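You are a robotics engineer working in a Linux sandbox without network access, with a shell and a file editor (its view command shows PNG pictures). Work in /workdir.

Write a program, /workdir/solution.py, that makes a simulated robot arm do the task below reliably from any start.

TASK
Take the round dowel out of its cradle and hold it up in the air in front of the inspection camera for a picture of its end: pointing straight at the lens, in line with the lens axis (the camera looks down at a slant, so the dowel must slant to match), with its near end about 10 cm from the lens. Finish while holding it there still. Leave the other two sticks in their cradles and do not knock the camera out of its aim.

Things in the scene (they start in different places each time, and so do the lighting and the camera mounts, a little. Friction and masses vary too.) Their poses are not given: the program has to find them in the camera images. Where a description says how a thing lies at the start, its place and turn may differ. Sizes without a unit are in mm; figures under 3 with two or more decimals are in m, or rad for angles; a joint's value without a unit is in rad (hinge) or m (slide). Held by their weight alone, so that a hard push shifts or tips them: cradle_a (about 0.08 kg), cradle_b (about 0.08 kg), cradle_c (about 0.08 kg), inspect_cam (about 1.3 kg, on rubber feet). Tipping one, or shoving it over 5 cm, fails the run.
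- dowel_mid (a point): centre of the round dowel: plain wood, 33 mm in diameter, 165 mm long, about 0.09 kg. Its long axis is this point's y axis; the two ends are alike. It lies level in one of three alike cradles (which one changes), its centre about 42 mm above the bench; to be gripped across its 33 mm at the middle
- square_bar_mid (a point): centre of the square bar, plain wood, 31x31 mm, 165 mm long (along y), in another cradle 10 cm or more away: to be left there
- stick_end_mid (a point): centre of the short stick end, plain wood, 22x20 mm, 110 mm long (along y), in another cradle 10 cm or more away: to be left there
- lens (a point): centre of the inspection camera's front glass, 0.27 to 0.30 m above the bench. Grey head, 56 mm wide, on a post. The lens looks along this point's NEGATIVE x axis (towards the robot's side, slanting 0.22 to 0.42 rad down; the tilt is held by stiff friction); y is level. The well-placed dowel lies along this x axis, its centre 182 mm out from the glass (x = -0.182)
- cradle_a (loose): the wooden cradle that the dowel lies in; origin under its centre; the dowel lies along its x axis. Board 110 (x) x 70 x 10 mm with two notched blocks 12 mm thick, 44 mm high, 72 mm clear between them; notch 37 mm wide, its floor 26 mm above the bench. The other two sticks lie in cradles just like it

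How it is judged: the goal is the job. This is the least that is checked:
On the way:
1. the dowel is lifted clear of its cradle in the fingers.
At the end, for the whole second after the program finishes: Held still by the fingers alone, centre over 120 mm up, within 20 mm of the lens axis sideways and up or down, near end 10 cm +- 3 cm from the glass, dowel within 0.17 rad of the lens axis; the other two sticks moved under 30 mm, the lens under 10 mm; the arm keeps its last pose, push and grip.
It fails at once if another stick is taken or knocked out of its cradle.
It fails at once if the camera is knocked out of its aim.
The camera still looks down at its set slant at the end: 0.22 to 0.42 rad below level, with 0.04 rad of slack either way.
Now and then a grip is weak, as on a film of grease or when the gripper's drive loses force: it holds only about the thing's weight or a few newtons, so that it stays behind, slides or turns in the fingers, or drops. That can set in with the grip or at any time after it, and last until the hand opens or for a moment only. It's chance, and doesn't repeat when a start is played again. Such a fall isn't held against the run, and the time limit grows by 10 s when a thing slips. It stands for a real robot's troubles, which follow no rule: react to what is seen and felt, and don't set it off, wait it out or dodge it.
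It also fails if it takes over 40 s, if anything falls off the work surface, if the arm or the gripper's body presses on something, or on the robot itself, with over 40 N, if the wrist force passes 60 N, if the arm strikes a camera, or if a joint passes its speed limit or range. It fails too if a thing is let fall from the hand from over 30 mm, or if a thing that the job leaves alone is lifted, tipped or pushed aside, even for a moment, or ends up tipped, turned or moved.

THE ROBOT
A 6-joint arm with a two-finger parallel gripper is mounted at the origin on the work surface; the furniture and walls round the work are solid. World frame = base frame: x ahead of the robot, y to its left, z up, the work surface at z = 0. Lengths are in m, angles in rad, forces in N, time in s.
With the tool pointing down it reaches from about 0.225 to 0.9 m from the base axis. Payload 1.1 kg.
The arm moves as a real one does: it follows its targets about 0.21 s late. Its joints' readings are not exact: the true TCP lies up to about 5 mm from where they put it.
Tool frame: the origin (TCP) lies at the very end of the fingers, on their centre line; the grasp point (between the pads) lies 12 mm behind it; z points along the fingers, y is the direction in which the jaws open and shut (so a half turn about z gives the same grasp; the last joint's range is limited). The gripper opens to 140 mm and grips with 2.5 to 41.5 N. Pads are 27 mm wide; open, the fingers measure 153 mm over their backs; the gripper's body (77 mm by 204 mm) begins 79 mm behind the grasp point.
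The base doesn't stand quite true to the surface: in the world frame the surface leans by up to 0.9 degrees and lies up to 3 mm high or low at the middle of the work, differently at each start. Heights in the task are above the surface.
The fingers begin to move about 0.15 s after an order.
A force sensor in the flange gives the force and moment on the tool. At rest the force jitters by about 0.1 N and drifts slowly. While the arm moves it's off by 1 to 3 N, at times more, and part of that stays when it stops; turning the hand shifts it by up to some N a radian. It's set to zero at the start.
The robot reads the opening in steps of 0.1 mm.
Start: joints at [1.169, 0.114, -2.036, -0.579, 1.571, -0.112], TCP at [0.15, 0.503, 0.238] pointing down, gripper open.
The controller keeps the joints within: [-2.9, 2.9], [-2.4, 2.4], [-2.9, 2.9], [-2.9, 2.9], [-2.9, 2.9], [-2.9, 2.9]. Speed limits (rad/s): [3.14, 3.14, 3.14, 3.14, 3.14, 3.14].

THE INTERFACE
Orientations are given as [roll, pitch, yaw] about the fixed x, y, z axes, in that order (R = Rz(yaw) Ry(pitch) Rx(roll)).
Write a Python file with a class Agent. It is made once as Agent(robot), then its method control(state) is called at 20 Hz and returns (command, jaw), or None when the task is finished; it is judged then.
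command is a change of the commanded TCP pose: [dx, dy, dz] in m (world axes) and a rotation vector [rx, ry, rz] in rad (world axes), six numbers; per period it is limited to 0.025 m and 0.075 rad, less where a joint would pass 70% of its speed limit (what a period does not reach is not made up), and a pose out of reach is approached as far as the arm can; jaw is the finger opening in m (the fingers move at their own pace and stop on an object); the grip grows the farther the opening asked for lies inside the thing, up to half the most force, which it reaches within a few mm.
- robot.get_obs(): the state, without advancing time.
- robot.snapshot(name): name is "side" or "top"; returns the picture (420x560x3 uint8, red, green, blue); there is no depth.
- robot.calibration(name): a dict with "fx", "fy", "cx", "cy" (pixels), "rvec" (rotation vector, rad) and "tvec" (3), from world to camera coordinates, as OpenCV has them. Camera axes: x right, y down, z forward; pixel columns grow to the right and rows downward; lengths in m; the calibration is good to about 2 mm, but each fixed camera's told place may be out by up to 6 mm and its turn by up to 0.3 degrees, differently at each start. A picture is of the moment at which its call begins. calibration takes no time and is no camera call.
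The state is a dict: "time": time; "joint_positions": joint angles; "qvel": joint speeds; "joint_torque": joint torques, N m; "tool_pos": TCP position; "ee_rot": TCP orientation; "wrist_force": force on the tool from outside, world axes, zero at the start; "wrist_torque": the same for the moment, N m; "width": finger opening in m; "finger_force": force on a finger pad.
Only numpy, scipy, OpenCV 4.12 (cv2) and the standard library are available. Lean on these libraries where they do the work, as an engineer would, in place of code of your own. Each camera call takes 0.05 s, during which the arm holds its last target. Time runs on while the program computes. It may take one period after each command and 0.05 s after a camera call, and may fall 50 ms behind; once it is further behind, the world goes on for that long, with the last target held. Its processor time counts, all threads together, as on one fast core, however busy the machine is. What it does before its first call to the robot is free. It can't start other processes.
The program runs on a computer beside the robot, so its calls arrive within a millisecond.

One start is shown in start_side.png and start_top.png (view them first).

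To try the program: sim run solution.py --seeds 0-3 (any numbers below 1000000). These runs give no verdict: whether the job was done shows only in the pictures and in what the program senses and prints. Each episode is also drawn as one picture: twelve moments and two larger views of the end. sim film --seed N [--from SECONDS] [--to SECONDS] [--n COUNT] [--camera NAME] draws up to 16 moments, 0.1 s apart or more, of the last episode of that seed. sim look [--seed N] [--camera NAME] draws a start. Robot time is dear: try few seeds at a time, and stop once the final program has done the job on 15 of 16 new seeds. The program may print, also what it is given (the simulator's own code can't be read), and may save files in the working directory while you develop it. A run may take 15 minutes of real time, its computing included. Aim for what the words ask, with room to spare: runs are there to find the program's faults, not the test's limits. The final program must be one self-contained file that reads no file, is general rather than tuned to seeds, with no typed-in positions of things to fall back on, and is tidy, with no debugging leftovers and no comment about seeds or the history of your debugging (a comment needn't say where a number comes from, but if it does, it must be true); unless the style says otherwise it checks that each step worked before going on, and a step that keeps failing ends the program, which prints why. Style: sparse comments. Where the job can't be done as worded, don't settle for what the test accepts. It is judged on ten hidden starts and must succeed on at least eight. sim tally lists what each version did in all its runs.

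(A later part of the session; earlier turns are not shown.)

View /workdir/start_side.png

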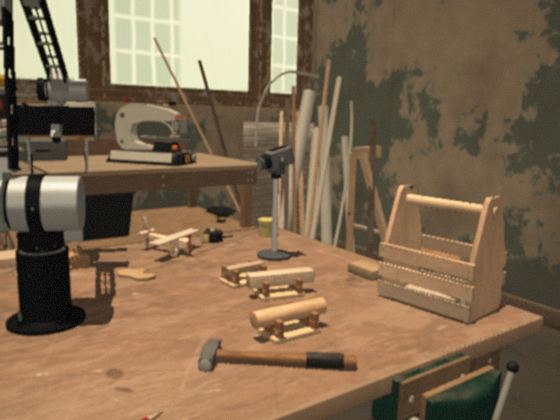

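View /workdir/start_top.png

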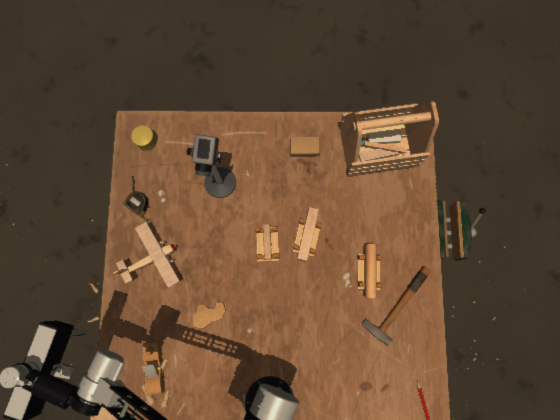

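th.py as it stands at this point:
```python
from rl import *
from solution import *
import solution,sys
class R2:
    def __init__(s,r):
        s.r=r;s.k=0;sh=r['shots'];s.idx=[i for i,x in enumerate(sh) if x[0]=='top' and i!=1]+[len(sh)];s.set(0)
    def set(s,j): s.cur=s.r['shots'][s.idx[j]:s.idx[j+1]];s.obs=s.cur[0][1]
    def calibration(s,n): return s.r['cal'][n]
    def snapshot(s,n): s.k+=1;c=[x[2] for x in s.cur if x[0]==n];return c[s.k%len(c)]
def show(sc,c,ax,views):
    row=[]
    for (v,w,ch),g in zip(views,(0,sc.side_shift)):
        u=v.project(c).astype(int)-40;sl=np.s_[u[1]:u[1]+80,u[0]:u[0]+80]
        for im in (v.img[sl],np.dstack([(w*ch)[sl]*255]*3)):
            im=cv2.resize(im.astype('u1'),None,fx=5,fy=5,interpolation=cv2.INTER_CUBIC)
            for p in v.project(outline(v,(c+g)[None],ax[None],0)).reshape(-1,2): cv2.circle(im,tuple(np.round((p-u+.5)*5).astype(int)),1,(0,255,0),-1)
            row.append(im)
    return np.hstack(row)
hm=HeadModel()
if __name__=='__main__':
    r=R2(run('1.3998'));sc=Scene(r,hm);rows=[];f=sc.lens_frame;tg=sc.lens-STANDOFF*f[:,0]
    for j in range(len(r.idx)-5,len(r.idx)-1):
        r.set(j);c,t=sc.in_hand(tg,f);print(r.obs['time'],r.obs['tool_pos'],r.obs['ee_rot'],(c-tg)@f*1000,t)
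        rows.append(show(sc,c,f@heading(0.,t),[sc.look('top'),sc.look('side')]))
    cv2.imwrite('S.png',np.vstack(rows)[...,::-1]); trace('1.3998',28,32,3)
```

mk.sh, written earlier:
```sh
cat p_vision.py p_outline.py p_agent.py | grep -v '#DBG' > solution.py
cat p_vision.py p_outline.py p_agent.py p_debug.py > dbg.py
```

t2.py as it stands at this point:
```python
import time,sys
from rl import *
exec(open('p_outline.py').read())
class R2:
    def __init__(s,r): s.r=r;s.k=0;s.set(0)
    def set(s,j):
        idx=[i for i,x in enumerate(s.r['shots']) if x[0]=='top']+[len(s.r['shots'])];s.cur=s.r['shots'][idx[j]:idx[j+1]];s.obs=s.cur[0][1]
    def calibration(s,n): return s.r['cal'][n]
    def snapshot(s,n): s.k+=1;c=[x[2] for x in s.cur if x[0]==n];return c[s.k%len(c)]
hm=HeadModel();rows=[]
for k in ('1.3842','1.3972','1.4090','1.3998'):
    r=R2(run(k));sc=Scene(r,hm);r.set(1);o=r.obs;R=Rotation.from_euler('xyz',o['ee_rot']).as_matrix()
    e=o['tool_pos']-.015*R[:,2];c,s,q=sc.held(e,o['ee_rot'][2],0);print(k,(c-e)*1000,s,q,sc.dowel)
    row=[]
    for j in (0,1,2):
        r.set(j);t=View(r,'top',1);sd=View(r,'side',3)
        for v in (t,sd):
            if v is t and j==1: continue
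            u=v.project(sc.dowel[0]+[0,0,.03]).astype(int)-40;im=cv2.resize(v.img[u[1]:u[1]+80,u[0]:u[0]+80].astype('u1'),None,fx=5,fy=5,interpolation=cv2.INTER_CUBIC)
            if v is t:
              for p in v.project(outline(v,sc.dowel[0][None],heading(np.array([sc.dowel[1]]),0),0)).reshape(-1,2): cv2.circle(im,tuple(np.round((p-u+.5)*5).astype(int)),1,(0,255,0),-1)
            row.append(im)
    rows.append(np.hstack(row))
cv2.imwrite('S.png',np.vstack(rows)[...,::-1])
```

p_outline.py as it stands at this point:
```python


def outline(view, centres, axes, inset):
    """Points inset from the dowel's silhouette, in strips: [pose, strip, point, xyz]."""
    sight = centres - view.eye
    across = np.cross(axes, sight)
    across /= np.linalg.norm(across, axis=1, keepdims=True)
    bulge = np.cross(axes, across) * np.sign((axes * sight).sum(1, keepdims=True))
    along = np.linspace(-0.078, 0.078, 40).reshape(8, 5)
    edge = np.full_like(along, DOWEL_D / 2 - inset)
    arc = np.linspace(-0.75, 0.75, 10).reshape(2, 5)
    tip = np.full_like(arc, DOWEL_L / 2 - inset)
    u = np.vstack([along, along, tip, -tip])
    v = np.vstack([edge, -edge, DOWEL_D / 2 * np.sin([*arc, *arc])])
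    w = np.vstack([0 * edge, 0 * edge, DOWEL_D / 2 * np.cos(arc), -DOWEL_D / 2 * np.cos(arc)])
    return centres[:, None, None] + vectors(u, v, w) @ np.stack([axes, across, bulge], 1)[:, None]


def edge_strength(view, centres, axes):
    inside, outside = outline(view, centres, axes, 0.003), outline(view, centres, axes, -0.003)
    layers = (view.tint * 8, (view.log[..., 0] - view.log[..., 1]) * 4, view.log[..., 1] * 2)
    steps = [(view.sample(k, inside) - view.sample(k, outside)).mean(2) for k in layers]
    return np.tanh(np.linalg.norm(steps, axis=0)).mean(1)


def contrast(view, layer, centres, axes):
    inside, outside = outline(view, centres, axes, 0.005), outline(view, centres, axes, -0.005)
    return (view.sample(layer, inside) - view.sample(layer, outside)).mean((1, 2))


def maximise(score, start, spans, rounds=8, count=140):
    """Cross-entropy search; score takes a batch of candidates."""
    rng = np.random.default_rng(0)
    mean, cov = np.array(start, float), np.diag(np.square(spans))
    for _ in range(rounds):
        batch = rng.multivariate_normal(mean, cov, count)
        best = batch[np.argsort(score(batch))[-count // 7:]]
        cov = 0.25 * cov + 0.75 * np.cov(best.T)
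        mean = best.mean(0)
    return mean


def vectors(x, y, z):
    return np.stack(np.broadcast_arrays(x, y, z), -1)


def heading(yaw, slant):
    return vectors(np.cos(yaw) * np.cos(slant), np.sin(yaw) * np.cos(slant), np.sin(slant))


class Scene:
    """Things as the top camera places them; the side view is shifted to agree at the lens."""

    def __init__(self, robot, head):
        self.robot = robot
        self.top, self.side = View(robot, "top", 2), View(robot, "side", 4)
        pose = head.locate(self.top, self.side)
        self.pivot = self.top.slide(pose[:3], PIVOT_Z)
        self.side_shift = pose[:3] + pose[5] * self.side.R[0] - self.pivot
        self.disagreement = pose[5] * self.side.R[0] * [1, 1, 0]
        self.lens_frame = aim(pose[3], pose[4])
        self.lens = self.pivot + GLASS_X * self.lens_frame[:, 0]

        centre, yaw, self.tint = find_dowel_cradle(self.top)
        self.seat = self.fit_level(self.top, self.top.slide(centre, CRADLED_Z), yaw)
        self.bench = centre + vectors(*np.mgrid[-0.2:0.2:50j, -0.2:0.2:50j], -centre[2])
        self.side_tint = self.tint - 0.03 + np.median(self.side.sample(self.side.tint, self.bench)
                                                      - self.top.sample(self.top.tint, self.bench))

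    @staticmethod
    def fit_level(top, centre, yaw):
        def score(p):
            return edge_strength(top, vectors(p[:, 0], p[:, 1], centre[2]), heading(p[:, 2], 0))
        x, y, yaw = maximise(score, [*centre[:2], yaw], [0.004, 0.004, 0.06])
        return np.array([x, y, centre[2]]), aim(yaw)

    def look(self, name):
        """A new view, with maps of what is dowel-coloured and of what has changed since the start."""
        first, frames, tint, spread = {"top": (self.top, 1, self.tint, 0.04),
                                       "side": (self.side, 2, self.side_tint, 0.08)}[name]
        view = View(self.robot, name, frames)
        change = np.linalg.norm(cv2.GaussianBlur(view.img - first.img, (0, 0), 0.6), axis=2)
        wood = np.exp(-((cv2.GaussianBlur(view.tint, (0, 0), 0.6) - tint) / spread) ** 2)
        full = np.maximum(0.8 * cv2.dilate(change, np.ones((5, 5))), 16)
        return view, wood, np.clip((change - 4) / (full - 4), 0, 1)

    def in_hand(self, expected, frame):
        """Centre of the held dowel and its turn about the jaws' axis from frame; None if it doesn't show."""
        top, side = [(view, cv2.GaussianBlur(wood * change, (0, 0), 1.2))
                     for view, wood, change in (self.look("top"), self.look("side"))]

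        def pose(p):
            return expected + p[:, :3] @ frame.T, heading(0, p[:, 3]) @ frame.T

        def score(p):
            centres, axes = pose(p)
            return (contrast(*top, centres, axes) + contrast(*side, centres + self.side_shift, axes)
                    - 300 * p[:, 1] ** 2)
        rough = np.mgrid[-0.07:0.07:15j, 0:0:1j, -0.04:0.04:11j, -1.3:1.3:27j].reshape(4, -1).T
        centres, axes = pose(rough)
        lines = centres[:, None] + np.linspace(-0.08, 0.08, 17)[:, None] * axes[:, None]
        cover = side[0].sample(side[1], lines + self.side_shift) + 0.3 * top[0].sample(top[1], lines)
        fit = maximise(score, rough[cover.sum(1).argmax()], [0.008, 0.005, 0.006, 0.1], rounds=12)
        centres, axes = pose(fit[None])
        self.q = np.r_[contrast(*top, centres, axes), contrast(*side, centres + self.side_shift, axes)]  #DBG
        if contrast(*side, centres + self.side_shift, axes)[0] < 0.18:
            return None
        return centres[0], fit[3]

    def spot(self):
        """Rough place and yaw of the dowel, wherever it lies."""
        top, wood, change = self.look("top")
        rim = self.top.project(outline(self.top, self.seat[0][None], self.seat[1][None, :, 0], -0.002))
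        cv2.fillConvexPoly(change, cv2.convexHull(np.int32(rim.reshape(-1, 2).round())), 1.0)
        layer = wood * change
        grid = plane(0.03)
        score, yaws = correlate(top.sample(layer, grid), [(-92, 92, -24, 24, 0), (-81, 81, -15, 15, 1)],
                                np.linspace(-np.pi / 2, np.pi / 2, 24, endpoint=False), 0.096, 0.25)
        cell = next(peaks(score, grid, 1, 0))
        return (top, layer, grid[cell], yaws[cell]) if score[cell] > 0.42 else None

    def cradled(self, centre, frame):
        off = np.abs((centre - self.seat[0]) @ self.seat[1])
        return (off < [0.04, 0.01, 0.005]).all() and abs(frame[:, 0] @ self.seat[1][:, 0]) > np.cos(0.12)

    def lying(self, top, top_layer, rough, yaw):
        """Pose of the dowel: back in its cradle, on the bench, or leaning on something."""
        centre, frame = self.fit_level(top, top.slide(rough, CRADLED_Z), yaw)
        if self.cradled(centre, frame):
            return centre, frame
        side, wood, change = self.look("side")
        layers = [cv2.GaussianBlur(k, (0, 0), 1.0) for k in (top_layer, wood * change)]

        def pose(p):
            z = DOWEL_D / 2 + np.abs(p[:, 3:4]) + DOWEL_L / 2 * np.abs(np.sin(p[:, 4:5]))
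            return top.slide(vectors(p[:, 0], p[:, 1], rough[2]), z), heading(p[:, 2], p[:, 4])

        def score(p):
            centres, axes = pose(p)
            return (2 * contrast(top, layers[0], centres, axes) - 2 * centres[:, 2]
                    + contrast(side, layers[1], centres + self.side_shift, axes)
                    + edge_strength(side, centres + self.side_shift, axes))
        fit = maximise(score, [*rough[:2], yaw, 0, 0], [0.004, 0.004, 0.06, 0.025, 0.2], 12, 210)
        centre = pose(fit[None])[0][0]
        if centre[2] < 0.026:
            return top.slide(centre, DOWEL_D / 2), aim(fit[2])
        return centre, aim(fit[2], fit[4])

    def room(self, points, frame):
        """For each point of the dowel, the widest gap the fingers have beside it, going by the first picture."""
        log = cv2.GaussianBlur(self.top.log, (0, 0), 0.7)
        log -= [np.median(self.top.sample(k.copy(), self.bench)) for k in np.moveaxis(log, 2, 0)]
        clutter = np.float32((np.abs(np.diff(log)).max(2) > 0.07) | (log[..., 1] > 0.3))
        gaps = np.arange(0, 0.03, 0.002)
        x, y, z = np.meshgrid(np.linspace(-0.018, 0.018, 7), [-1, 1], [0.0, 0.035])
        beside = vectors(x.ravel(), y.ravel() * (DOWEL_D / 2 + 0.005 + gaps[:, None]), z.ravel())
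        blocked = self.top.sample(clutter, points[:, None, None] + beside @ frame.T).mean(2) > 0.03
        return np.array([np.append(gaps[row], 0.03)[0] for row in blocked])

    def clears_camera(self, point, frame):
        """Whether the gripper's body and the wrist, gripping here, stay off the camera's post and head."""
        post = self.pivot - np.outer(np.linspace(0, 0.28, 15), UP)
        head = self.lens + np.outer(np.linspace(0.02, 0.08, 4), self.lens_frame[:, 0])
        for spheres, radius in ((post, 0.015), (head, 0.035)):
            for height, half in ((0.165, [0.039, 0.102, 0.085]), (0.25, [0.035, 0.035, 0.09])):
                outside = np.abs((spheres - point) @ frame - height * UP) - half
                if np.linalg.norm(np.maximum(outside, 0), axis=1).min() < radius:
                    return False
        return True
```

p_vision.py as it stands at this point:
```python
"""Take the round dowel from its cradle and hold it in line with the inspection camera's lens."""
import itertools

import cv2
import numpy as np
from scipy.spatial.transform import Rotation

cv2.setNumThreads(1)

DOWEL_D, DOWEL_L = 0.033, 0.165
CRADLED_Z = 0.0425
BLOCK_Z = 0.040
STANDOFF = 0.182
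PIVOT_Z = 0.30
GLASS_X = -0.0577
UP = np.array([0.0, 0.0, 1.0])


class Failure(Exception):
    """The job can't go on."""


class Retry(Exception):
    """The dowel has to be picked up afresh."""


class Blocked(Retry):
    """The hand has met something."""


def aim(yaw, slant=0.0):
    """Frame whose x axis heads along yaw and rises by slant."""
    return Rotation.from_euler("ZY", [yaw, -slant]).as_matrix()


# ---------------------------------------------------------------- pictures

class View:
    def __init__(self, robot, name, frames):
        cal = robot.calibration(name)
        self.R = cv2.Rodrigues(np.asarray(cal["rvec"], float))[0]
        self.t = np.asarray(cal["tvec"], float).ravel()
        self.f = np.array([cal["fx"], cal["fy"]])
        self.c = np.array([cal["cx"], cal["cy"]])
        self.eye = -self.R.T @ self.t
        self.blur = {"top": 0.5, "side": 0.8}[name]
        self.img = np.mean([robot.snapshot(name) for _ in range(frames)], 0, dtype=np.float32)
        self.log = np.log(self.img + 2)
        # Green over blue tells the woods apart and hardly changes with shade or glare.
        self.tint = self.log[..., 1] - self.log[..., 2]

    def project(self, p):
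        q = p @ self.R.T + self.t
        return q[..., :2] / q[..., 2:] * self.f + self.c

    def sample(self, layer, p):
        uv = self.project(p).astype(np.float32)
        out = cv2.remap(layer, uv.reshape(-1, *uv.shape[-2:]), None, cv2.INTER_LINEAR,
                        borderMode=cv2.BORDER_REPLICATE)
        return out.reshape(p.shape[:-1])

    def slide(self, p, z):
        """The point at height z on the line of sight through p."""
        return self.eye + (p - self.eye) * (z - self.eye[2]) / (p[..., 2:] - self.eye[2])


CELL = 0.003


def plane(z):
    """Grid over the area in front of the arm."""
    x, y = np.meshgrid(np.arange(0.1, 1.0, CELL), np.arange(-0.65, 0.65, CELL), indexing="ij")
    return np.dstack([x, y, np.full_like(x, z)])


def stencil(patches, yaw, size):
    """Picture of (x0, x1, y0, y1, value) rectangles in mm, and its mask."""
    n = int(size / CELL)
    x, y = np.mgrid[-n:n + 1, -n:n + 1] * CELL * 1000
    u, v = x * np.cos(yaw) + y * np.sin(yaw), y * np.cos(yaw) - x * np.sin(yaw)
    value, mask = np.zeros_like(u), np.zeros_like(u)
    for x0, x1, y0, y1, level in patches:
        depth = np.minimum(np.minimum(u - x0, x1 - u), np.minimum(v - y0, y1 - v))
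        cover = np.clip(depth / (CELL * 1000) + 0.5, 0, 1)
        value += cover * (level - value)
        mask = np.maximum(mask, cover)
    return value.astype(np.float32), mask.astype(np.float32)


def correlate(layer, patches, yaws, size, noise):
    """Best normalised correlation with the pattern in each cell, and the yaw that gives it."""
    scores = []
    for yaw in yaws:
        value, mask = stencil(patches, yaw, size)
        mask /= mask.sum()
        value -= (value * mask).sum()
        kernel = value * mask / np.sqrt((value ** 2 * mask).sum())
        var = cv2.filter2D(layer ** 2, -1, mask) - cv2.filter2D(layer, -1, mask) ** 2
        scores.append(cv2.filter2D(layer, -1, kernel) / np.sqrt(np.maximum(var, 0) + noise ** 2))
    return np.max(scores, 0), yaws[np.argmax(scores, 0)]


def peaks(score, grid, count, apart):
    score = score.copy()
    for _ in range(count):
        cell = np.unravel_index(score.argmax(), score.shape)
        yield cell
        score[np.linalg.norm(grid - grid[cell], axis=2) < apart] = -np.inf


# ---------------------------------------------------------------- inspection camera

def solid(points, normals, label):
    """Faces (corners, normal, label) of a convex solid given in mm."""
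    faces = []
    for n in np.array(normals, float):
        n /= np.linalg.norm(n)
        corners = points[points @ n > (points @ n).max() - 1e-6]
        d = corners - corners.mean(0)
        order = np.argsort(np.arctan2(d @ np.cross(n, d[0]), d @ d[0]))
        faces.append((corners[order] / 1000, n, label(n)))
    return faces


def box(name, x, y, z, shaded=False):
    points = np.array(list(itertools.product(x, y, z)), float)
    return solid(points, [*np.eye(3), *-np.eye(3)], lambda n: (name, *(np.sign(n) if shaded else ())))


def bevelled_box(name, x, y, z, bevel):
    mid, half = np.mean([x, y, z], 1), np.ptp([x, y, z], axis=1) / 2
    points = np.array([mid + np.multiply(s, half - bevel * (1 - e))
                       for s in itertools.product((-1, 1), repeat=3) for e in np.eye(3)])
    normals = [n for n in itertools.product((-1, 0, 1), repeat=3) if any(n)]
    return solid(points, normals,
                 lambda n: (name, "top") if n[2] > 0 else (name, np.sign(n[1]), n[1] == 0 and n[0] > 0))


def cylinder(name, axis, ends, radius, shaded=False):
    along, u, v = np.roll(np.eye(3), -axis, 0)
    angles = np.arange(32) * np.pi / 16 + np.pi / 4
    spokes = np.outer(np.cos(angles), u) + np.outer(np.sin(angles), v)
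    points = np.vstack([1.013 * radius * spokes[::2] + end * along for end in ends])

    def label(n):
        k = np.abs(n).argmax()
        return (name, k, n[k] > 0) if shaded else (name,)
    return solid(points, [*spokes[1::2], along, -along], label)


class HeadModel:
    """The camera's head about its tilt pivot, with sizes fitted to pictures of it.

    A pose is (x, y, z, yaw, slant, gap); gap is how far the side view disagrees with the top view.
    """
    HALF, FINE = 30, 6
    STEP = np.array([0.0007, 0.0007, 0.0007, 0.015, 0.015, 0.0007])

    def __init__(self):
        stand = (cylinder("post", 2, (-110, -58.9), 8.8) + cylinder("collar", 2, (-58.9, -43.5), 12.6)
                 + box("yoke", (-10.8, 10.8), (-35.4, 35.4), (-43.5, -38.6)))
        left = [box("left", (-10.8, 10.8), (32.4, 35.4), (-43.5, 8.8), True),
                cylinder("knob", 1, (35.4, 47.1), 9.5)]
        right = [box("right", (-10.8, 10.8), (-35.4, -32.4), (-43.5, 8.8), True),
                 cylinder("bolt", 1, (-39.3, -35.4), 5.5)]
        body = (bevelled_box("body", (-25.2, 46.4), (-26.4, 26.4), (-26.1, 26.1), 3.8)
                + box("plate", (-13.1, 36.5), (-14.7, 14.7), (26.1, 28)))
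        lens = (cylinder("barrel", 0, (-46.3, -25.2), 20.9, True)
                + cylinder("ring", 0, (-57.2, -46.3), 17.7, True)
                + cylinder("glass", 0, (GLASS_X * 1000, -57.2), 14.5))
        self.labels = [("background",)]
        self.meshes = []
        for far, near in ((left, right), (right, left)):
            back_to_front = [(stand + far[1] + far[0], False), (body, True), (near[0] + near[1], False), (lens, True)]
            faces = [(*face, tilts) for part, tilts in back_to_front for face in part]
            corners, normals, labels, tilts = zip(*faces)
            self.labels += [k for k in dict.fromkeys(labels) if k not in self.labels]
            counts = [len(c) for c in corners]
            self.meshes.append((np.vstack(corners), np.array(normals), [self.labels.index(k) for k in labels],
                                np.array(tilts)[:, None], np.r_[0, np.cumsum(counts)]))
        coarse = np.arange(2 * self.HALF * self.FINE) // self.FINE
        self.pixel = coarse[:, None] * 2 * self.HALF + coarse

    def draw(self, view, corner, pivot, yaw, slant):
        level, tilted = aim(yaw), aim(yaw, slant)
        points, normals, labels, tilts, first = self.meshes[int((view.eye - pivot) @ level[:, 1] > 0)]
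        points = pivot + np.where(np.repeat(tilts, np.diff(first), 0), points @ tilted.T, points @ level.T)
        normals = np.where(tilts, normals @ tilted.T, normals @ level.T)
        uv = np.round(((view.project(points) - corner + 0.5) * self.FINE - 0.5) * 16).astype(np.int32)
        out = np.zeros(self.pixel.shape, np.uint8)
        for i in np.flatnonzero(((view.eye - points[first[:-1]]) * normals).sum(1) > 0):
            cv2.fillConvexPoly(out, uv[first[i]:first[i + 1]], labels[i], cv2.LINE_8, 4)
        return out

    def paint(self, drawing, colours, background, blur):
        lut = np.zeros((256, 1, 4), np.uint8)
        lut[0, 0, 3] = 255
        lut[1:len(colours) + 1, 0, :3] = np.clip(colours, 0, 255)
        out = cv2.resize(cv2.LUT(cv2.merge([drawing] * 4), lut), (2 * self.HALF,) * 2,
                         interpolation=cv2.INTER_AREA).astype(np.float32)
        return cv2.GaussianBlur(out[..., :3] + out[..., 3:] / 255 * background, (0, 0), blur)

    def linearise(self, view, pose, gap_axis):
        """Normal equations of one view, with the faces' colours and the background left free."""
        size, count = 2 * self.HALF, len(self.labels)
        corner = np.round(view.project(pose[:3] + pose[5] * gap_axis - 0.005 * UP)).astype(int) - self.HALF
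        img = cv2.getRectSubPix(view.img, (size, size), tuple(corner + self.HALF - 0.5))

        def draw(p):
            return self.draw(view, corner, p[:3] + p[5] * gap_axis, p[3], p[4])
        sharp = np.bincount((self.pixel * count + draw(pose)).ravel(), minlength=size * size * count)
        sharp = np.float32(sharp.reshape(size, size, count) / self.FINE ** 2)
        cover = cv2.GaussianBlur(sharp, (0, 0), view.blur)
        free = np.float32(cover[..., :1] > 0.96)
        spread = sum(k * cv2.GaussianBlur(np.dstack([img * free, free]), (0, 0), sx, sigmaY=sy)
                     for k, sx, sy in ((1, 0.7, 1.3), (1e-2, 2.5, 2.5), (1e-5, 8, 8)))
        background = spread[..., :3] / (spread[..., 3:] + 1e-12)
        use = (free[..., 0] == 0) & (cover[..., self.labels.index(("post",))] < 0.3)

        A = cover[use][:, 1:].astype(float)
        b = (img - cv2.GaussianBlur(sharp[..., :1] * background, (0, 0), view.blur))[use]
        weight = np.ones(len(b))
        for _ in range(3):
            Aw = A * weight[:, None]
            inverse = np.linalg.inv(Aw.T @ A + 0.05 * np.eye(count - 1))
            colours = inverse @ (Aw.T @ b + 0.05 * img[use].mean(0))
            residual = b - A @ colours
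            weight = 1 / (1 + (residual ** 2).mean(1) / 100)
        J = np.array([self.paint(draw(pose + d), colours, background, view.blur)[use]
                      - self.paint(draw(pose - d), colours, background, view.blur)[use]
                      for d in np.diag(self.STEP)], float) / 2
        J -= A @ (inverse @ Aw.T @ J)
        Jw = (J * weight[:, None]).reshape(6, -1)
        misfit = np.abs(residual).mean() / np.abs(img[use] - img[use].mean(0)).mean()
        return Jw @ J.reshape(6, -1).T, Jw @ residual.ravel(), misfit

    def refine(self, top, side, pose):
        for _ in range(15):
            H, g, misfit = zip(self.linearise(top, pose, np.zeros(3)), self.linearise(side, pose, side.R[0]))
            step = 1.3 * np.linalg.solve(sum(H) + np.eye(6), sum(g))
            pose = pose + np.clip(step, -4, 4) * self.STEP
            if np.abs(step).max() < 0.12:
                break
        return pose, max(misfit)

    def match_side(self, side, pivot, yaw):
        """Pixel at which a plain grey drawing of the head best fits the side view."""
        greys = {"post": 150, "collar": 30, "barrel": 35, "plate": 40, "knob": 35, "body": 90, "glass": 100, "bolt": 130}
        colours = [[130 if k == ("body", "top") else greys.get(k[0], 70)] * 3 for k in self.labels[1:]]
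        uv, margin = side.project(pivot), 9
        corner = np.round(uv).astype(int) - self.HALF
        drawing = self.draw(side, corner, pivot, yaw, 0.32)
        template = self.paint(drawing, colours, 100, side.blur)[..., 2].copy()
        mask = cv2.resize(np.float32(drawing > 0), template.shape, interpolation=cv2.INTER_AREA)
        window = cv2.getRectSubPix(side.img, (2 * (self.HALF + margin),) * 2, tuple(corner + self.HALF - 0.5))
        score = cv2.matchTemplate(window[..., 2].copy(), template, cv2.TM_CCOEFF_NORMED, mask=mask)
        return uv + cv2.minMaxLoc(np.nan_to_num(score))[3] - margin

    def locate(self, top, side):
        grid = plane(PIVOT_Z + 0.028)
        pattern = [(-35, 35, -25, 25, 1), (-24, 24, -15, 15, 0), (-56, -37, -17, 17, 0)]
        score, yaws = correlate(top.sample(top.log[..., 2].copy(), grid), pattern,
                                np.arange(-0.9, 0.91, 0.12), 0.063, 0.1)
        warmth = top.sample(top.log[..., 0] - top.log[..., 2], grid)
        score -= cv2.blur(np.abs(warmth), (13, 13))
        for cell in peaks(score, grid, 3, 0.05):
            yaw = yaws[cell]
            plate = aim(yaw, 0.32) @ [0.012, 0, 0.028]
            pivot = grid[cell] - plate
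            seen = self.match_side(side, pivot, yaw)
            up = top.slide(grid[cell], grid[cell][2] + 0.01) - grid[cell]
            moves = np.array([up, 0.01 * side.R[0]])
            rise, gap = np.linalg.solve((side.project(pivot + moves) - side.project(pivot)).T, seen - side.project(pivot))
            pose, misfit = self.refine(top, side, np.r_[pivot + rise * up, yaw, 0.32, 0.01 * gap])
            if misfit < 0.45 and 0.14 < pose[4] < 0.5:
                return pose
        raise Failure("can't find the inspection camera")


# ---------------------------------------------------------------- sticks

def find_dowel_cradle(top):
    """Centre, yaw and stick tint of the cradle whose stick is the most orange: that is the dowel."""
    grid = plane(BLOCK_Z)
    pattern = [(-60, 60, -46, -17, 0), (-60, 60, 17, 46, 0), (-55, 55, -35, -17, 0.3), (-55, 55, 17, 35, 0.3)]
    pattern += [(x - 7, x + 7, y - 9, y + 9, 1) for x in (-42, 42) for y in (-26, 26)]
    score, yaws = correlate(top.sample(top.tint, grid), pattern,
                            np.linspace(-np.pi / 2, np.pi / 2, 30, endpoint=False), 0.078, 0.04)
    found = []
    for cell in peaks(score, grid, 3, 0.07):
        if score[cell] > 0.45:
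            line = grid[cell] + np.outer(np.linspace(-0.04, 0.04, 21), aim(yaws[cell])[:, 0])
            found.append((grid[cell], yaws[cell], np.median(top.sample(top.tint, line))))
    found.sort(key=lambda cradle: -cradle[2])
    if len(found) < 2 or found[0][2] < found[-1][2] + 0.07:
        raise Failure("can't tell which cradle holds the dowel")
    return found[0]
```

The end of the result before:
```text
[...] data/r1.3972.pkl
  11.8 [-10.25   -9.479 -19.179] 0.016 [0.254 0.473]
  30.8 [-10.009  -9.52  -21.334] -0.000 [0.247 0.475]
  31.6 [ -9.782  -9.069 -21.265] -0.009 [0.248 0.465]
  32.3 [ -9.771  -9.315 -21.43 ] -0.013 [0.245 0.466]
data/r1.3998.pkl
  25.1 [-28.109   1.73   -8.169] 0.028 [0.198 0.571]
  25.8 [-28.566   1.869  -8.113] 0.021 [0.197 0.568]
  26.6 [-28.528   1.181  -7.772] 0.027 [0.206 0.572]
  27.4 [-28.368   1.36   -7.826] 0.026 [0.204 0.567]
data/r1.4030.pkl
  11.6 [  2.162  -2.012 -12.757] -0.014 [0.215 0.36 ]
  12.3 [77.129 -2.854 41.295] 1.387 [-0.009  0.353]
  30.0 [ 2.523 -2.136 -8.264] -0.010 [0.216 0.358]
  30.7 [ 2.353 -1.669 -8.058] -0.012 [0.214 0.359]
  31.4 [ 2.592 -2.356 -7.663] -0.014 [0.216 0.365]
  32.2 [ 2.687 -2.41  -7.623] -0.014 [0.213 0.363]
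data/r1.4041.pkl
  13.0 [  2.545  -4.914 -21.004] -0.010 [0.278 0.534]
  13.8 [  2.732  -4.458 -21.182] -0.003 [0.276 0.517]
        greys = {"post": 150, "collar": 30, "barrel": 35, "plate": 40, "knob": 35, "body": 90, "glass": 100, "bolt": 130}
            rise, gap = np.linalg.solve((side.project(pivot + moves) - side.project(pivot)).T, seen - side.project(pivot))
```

```bash
cd /workdir; cat > t5.py <<'E'
from th import *
from vis2 import *
r=R2(run('1.4030'));sc=Scene(r,hm);f=sc.lens_frame;tg=sc.lens-STANDOFF*f[:,0];rows=[]
for j in (1,2):
    r.set(j);c,t=sc.in_hand(tg,f);rows.append(show(sc,c,f@heading(0.,t),[sc.look('top'),sc.look('side')]))
cv2.imwrite('S.png',np.vstack(rows)[...,::-1])
E
python3 t5.py
```

View /workdir/S.png

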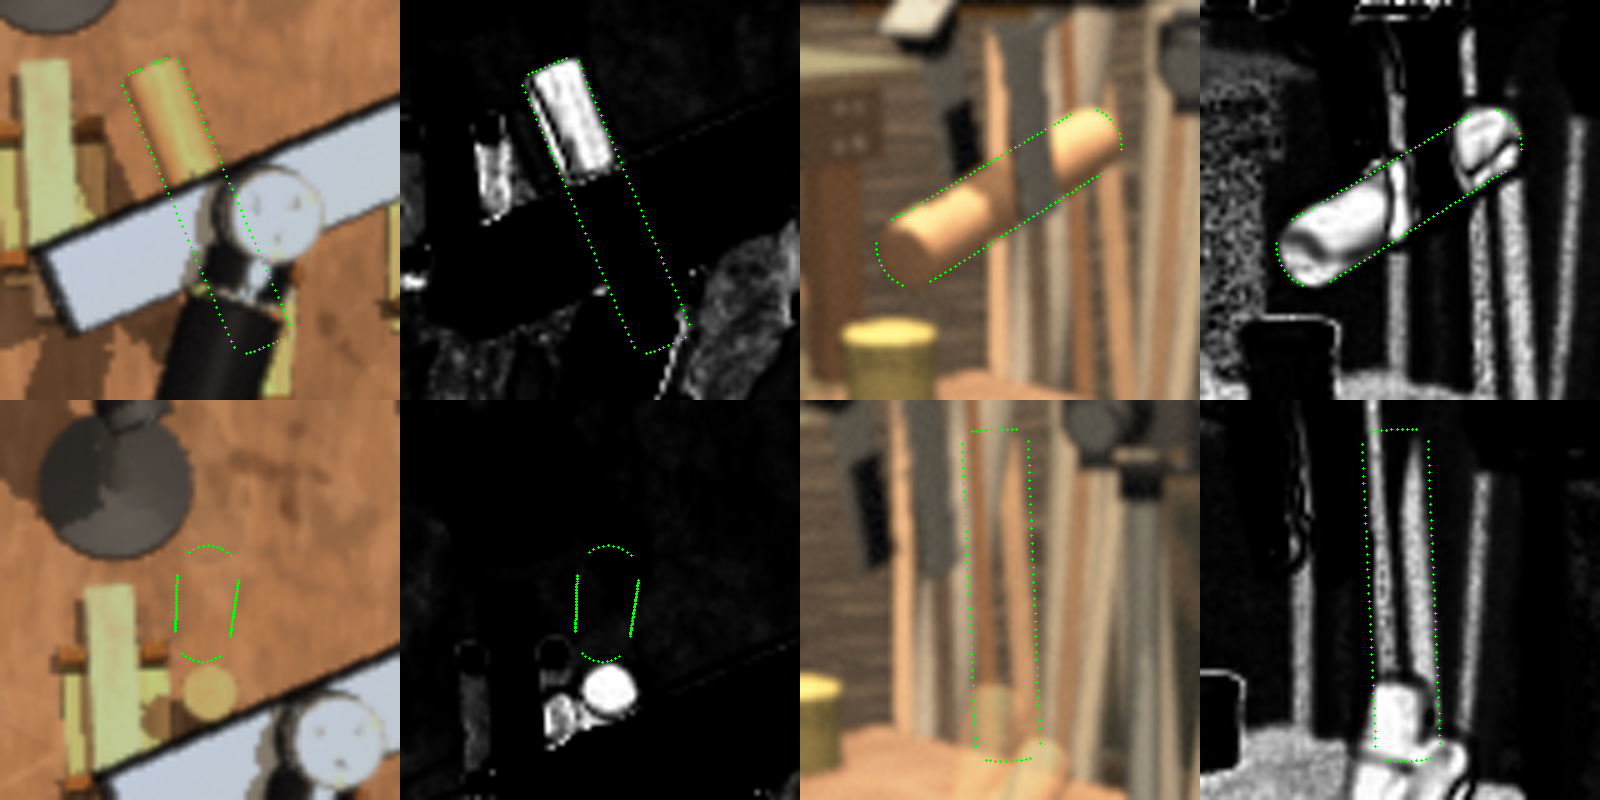

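```bash
cd /workdir; python3 - <<'E'
s=open('p_outline.py').read()
s=s.replace("        change = np.linalg.norm(cv2.GaussianBlur(view.img - first.img, (0, 0), 0.6), axis=2)","        exposure = np.exp(np.median((view.log - first.log)[::4, ::4], axis=(0, 1)))\n        change = np.linalg.norm(cv2.GaussianBlur(view.img / exposure - first.img, (0, 0), 0.6), axis=2)")
open('p_outline.py','w').write(s)
s=open('p_vision.py').read()
s=s.replace('''"body": 90, "glass": 100, "bolt": 130}''','''"body": 90, "glass": 100,
                 "bolt": 130}''')
s=s.replace("            rise, gap = np.linalg.solve((side.project(pivot + moves) - side.project(pivot)).T, seen - side.project(pivot))","            uv = side.project(pivot)\n            rise, gap = np.linalg.solve((side.project(pivot + moves) - uv).T, seen - uv)")
open('p_vision.py','w').write(s)
E
sh mk.sh; cat p_vision.py p_outline.py > vis2.py; cat > t5.py <<'E'
from th import *
from vis2 import *
import glob
rows=[]
for f_ in sorted(glob.glob('data/r*')):
    r=R2(run(f_[6:-4]));sc=Scene(r,hm);f=sc.lens_frame;tg=sc.lens-STANDOFF*f[:,0];r.set(len(r.idx)-2)
    c,t=sc.in_hand(tg,f);v=[sc.look('top'),sc.look('side')];rows.append(show(sc,c,f@heading(0.,t),v))
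    print(f_,sc.q,[np.median((a[0].log-b.log),axis=(0,1)) for a,b in zip(v,(sc.top,sc.side))])
cv2.imwrite('S.png',cv2.resize(np.vstack([np.hstack(rows[i:i+2]) for i in range(0,12,2)]),None,fx=.6,fy=.6,interpolation=cv2.INTER_AREA)[...,::-1])
E
python3 t5.py
```

View /workdir/S.png

```text
data/r1.3635.pkl [0.195 0.469] [array([0.031, 0.033, 0.033], dtype=float32), array([-0.006, -0.006, -0.007], dtype=float32)]
data/r1.3794.pkl [0.258 0.443] [array([0.026, 0.027, 0.029], dtype=float32), array([0.042, 0.043, 0.044], dtype=float32)]
data/r1.3798.pkl [0.251 0.416] [array([0.021, 0.022, 0.024], dtype=float32), array([0.001, 0.001, 0.002], dtype=float32)]
data/r1.3842.pkl [0.248 0.533] [array([0.031, 0.033, 0.032], dtype=float32), array([0.012, 0.012, 0.013], dtype=float32)]
data/r1.3956.pkl [0.239 0.441] [array([0.026, 0.027, 0.028], dtype=float32), array([0.047, 0.049, 0.051], dtype=float32)]
data/r1.3972.pkl [0.245 0.464] [array([0.042, 0.043, 0.045], dtype=float32), array([0.019, 0.019, 0.021], dtype=float32)]
data/r1.3998.pkl [0.202 0.569] [array([0.036, 0.035, 0.039], dtype=float32), array([0.021, 0.021, 0.022], dtype=float32)]
data/r1.4030.pkl [0.22  0.406] [array([0.028, 0.029, 0.031], dtype=float32), array([0.047, 0.055, 0.057], dtype=float32)]
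data/r1.4041.pkl [0.273 0.514] [array([0.037, 0.038, 0.041], dtype=float32), array([0.006, 0.007, 0.007], dtype=float32)]
data/r1.4090.pkl [0.271 0.506] [array([0.035, 0.035, 0.039], dtype=float32), array([0.005, 0.006, 0.006], dtype=float32)]
data/r1.4195.pkl [0.262 0.439] [array([0.02 , 0.023, 0.022], dtype=float32), array([0.029, 0.03 , 0.031], dtype=float32)]
data/r1.4204.pkl [0.399 0.429] [array([0.032, 0.034, 0.036], dtype=float32), array([0.026, 0.027, 0.027], dtype=float32)]
```

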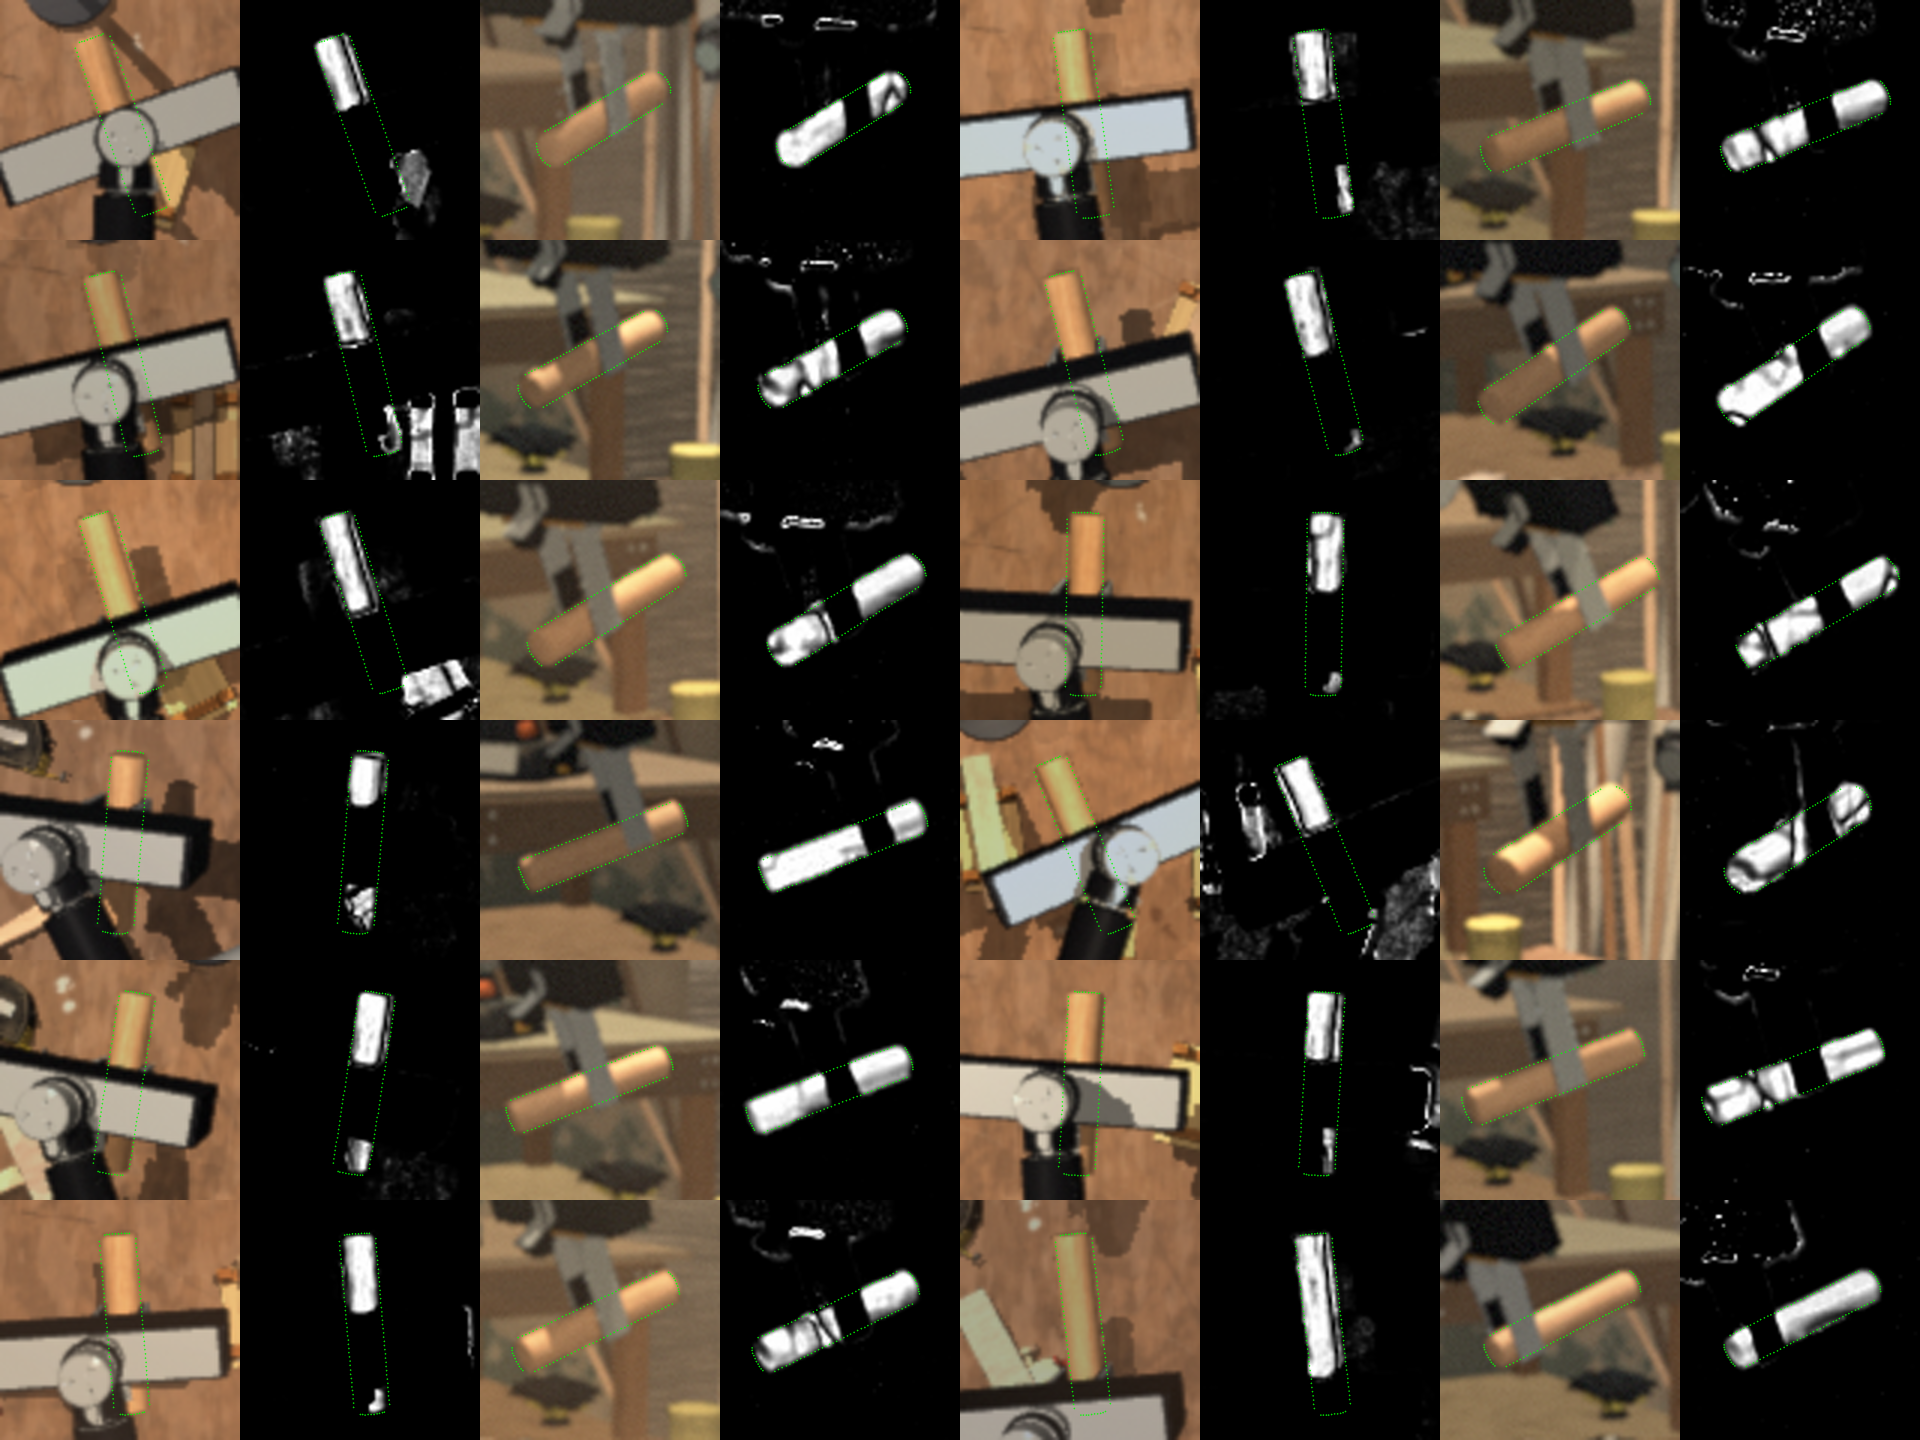

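```bash
cd /workdir; sim run solution.py --seeds 100-107 | grep -v printed; sim tally | tail -2
```

```text
seed 100: ran (16.22 s, 1.07 s of it while the program computed)
  peaks (forces smoothed over 0.04 s; joint_speed as a share of its limit): {'wrist_N': 1.53, 'joint_speed': 0.36}
    Holding still, as seen 0.6 mm and 0.003 rad from the ideal pose.
seed 101: ran (15.63 s, 1.13 s of it while the program computed)
  peaks (forces smoothed over 0.04 s; joint_speed as a share of its limit): {'wrist_N': 1.58, 'joint_speed': 0.43}
    Holding still, as seen 1.1 mm and 0.007 rad from the ideal pose.
seed 102: ran (14.24 s, 1.09 s of it while the program computed)
  peaks (forces smoothed over 0.04 s; joint_speed as a share of its limit): {'wrist_N': 1.32, 'joint_speed': 0.37}
    Holding still, as seen 1.7 mm and 0.001 rad from the ideal pose.
seed 103: ran (14.51 s, 1.06 s of it while the program computed)
  peaks (forces smoothed over 0.04 s; joint_speed as a share of its limit): {'wrist_N': 1.33, 'joint_speed': 0.53}
    Holding still, as seen 1.9 mm and 0.001 rad from the ideal pose.
seed 104: ran (13.71 s, 1.01 s of it while the program computed)
  peaks (forces smoothed over 0.04 s; joint_speed as a share of its limit): {'wrist_N': 1.04, 'joint_speed': 0.31}
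    Holding still, as seen 1.2 mm and 0.000 rad from the ideal pose.
seed 105: ran (14.46 s, 1.06 s of it while the program computed)
  peaks (forces smoothed over 0.04 s; joint_speed as a share of its limit): {'wrist_N': 1.27, 'joint_speed': 0.38}
    Holding still, as seen 0.7 mm and 0.004 rad from the ideal pose.
seed 106: ran (14.46 s, 0.96 s of it while the program computed)
  peaks (forces smoothed over 0.04 s; joint_speed as a share of its limit): {'wrist_N': 1.76, 'joint_speed': 0.35}
    Holding still, as seen 1.3 mm and 0.002 rad from the ideal pose.
seed 107: ran (15.37 s, 1.02 s of it while the program computed)
  peaks (forces smoothed over 0.04 s; joint_speed as a share of its limit): {'wrist_N': 1.2, 'joint_speed': 0.41}
    Holding still, as seen 0.9 mm and 0.001 rad from the ideal pose.
seed 100 drawn, picture: /workdir/pics/film_42_100.png
seed 101 drawn, picture: /workdir/pics/film_42_101.png
seed 102 drawn, picture: /workdir/pics/film_42_102.png
seed 103 drawn, picture: /workdir/pics/film_42_103.png
seed 104 drawn, picture: /workdir/pics/film_42_104.png
seed 105 drawn, picture: /workdir/pics/film_42_105.png
seed 106 drawn, picture: /workdir/pics/film_42_106.png
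seed 107 drawn, picture: /workdir/pics/film_42_107.png
8 run
version 6, fault.py: 6 runs, on seeds 3-8; peak wrist force 11 N, highest fall 143 mm, largest shift of a thing to be left alone 13 mm
version 7, solution.py as it stands: 8 runs, on seeds 100-107; peak wrist force 2 N, highest fall 0 mm, largest shift of a thing to be left alone 0 mm
```

```bash
cd /workdir; cat > ends.py <<'E'
import cv2,numpy as np,sys,glob
L=[]
for s in sys.argv[1:]:
    im=cv2.imread(sorted(glob.glob('pics/film_*_%s.png'%s))[-1])[675:]
    t=np.hstack([im[70:330,130:430],im[100:360,790:1030]]);t=cv2.resize(t,None,fx=1.7,fy=1.7,interpolation=cv2.INTER_CUBIC)
    cv2.putText(t,s,(5,25),0,.9,(0,255,255),2);L.append(t)
cv2.imwrite('S.png',np.vstack([np.hstack(L[i:i+2]) for i in range(0,len(L),2)]))
E
python3 ends.py 100 101 102 103 104 105 106 107
```

View /workdir/S.png

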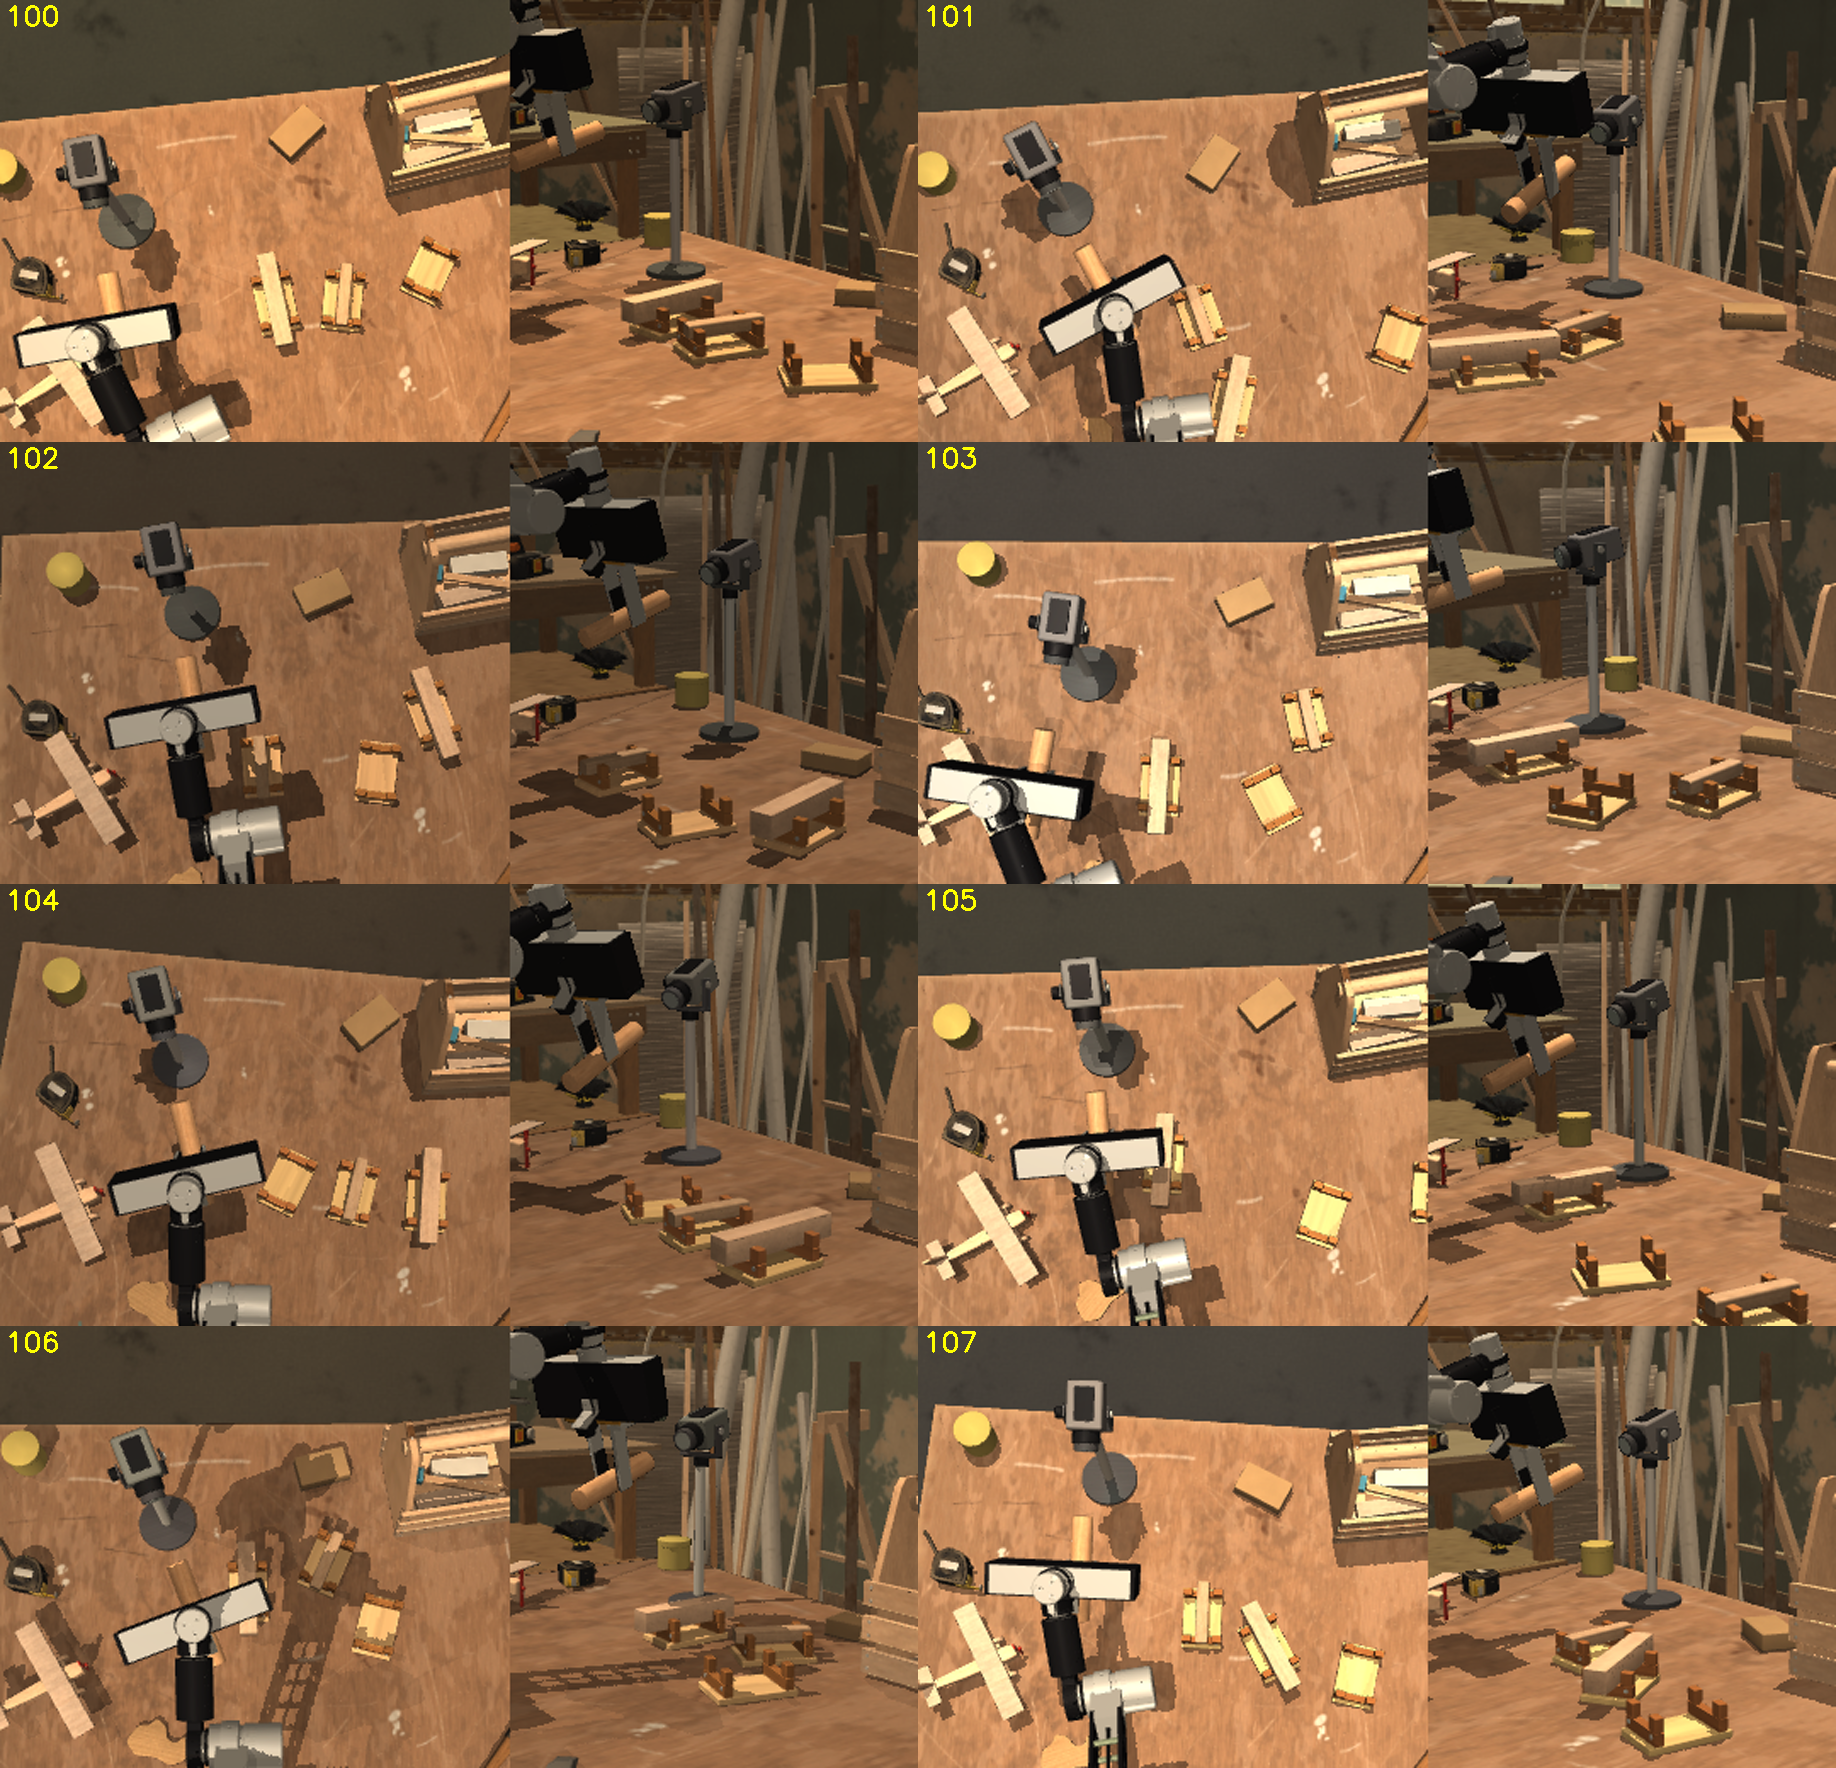

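```bash
cd /workdir; (cat dbg.py; echo "MODES={'1.4041':('weak',3.3),'*':('open',1.7)}"; cat p_fault.py) > fault.py; sim run fault.py --seeds 3 | grep -v drawn;  sim run fault.py --seeds 9 | grep -v drawn; sim tally | tail -2
```

```text
seed 3: ran (27.77 s, 2.02 s of it while the program computed)
  peaks (forces smoothed over 0.04 s; joint_speed as a share of its limit): {'wrist_N': 6.29, 'joint_speed': 0.52}
  printed:
    mode ('open', 1.7) grip at 8.9083
    11.2 s: the dowel slipped out of the fingers
    14.6 dowel [0.4611 0.2764 0.0165] [0.9967 0.0806 0.    ] grip (array([0.501 , 0.2797, 0.0165]), np.float64(0.018))
    25.12 seen [ 2.2452  0.5879 -6.3562] 0.057 [0.197  0.5793]
    25.88 seen [-0.3332 -0.1046  0.9213] -0.003 [0.1896 0.5653]
    26.48 seen [-0.2357 -0.5361  1.2241] -0.004 [0.1855 0.5673]
    Holding still, as seen 1.4 mm and 0.004 rad from the ideal pose.
    saved 1.3998
1 run
seed 9: ran (38.33 s, 2.03 s of it while the program computed)
  peaks (forces smoothed over 0.04 s; joint_speed as a share of its limit): {'wrist_N': 1.41, 'joint_speed': 0.43}
  printed:
    mode ('weak', 3.3) grip at 9.3917
    13.14 seen [-1.5824  0.1125  6.9282] -0.007 [0.2777 0.5357]
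    13.4 s: the grip has lost its force
    35.63 seen [-1.6075 -0.0834  6.9676] -0.006 [0.2783 0.5327]
    36.43 seen [0.1189 1.5572 0.4974] 0.004 [0.2751 0.5171]
    37.03 seen [0.5054 0.99   0.2589] 0.004 [0.2767 0.5145]
    Holding still, as seen 1.1 mm and 0.004 rad from the ideal pose.
    saved 1.4041
1 run
version 7, solution.py as it stands: 8 runs, on seeds 100-107; peak wrist force 2 N, highest fall 0 mm, largest shift of a thing to be left alone 0 mm
version 8, fault.py: 2 runs, on seeds 3,9; peak wrist force 6 N, highest fall 98 mm, largest shift of a thing to be left alone 0 mm
```

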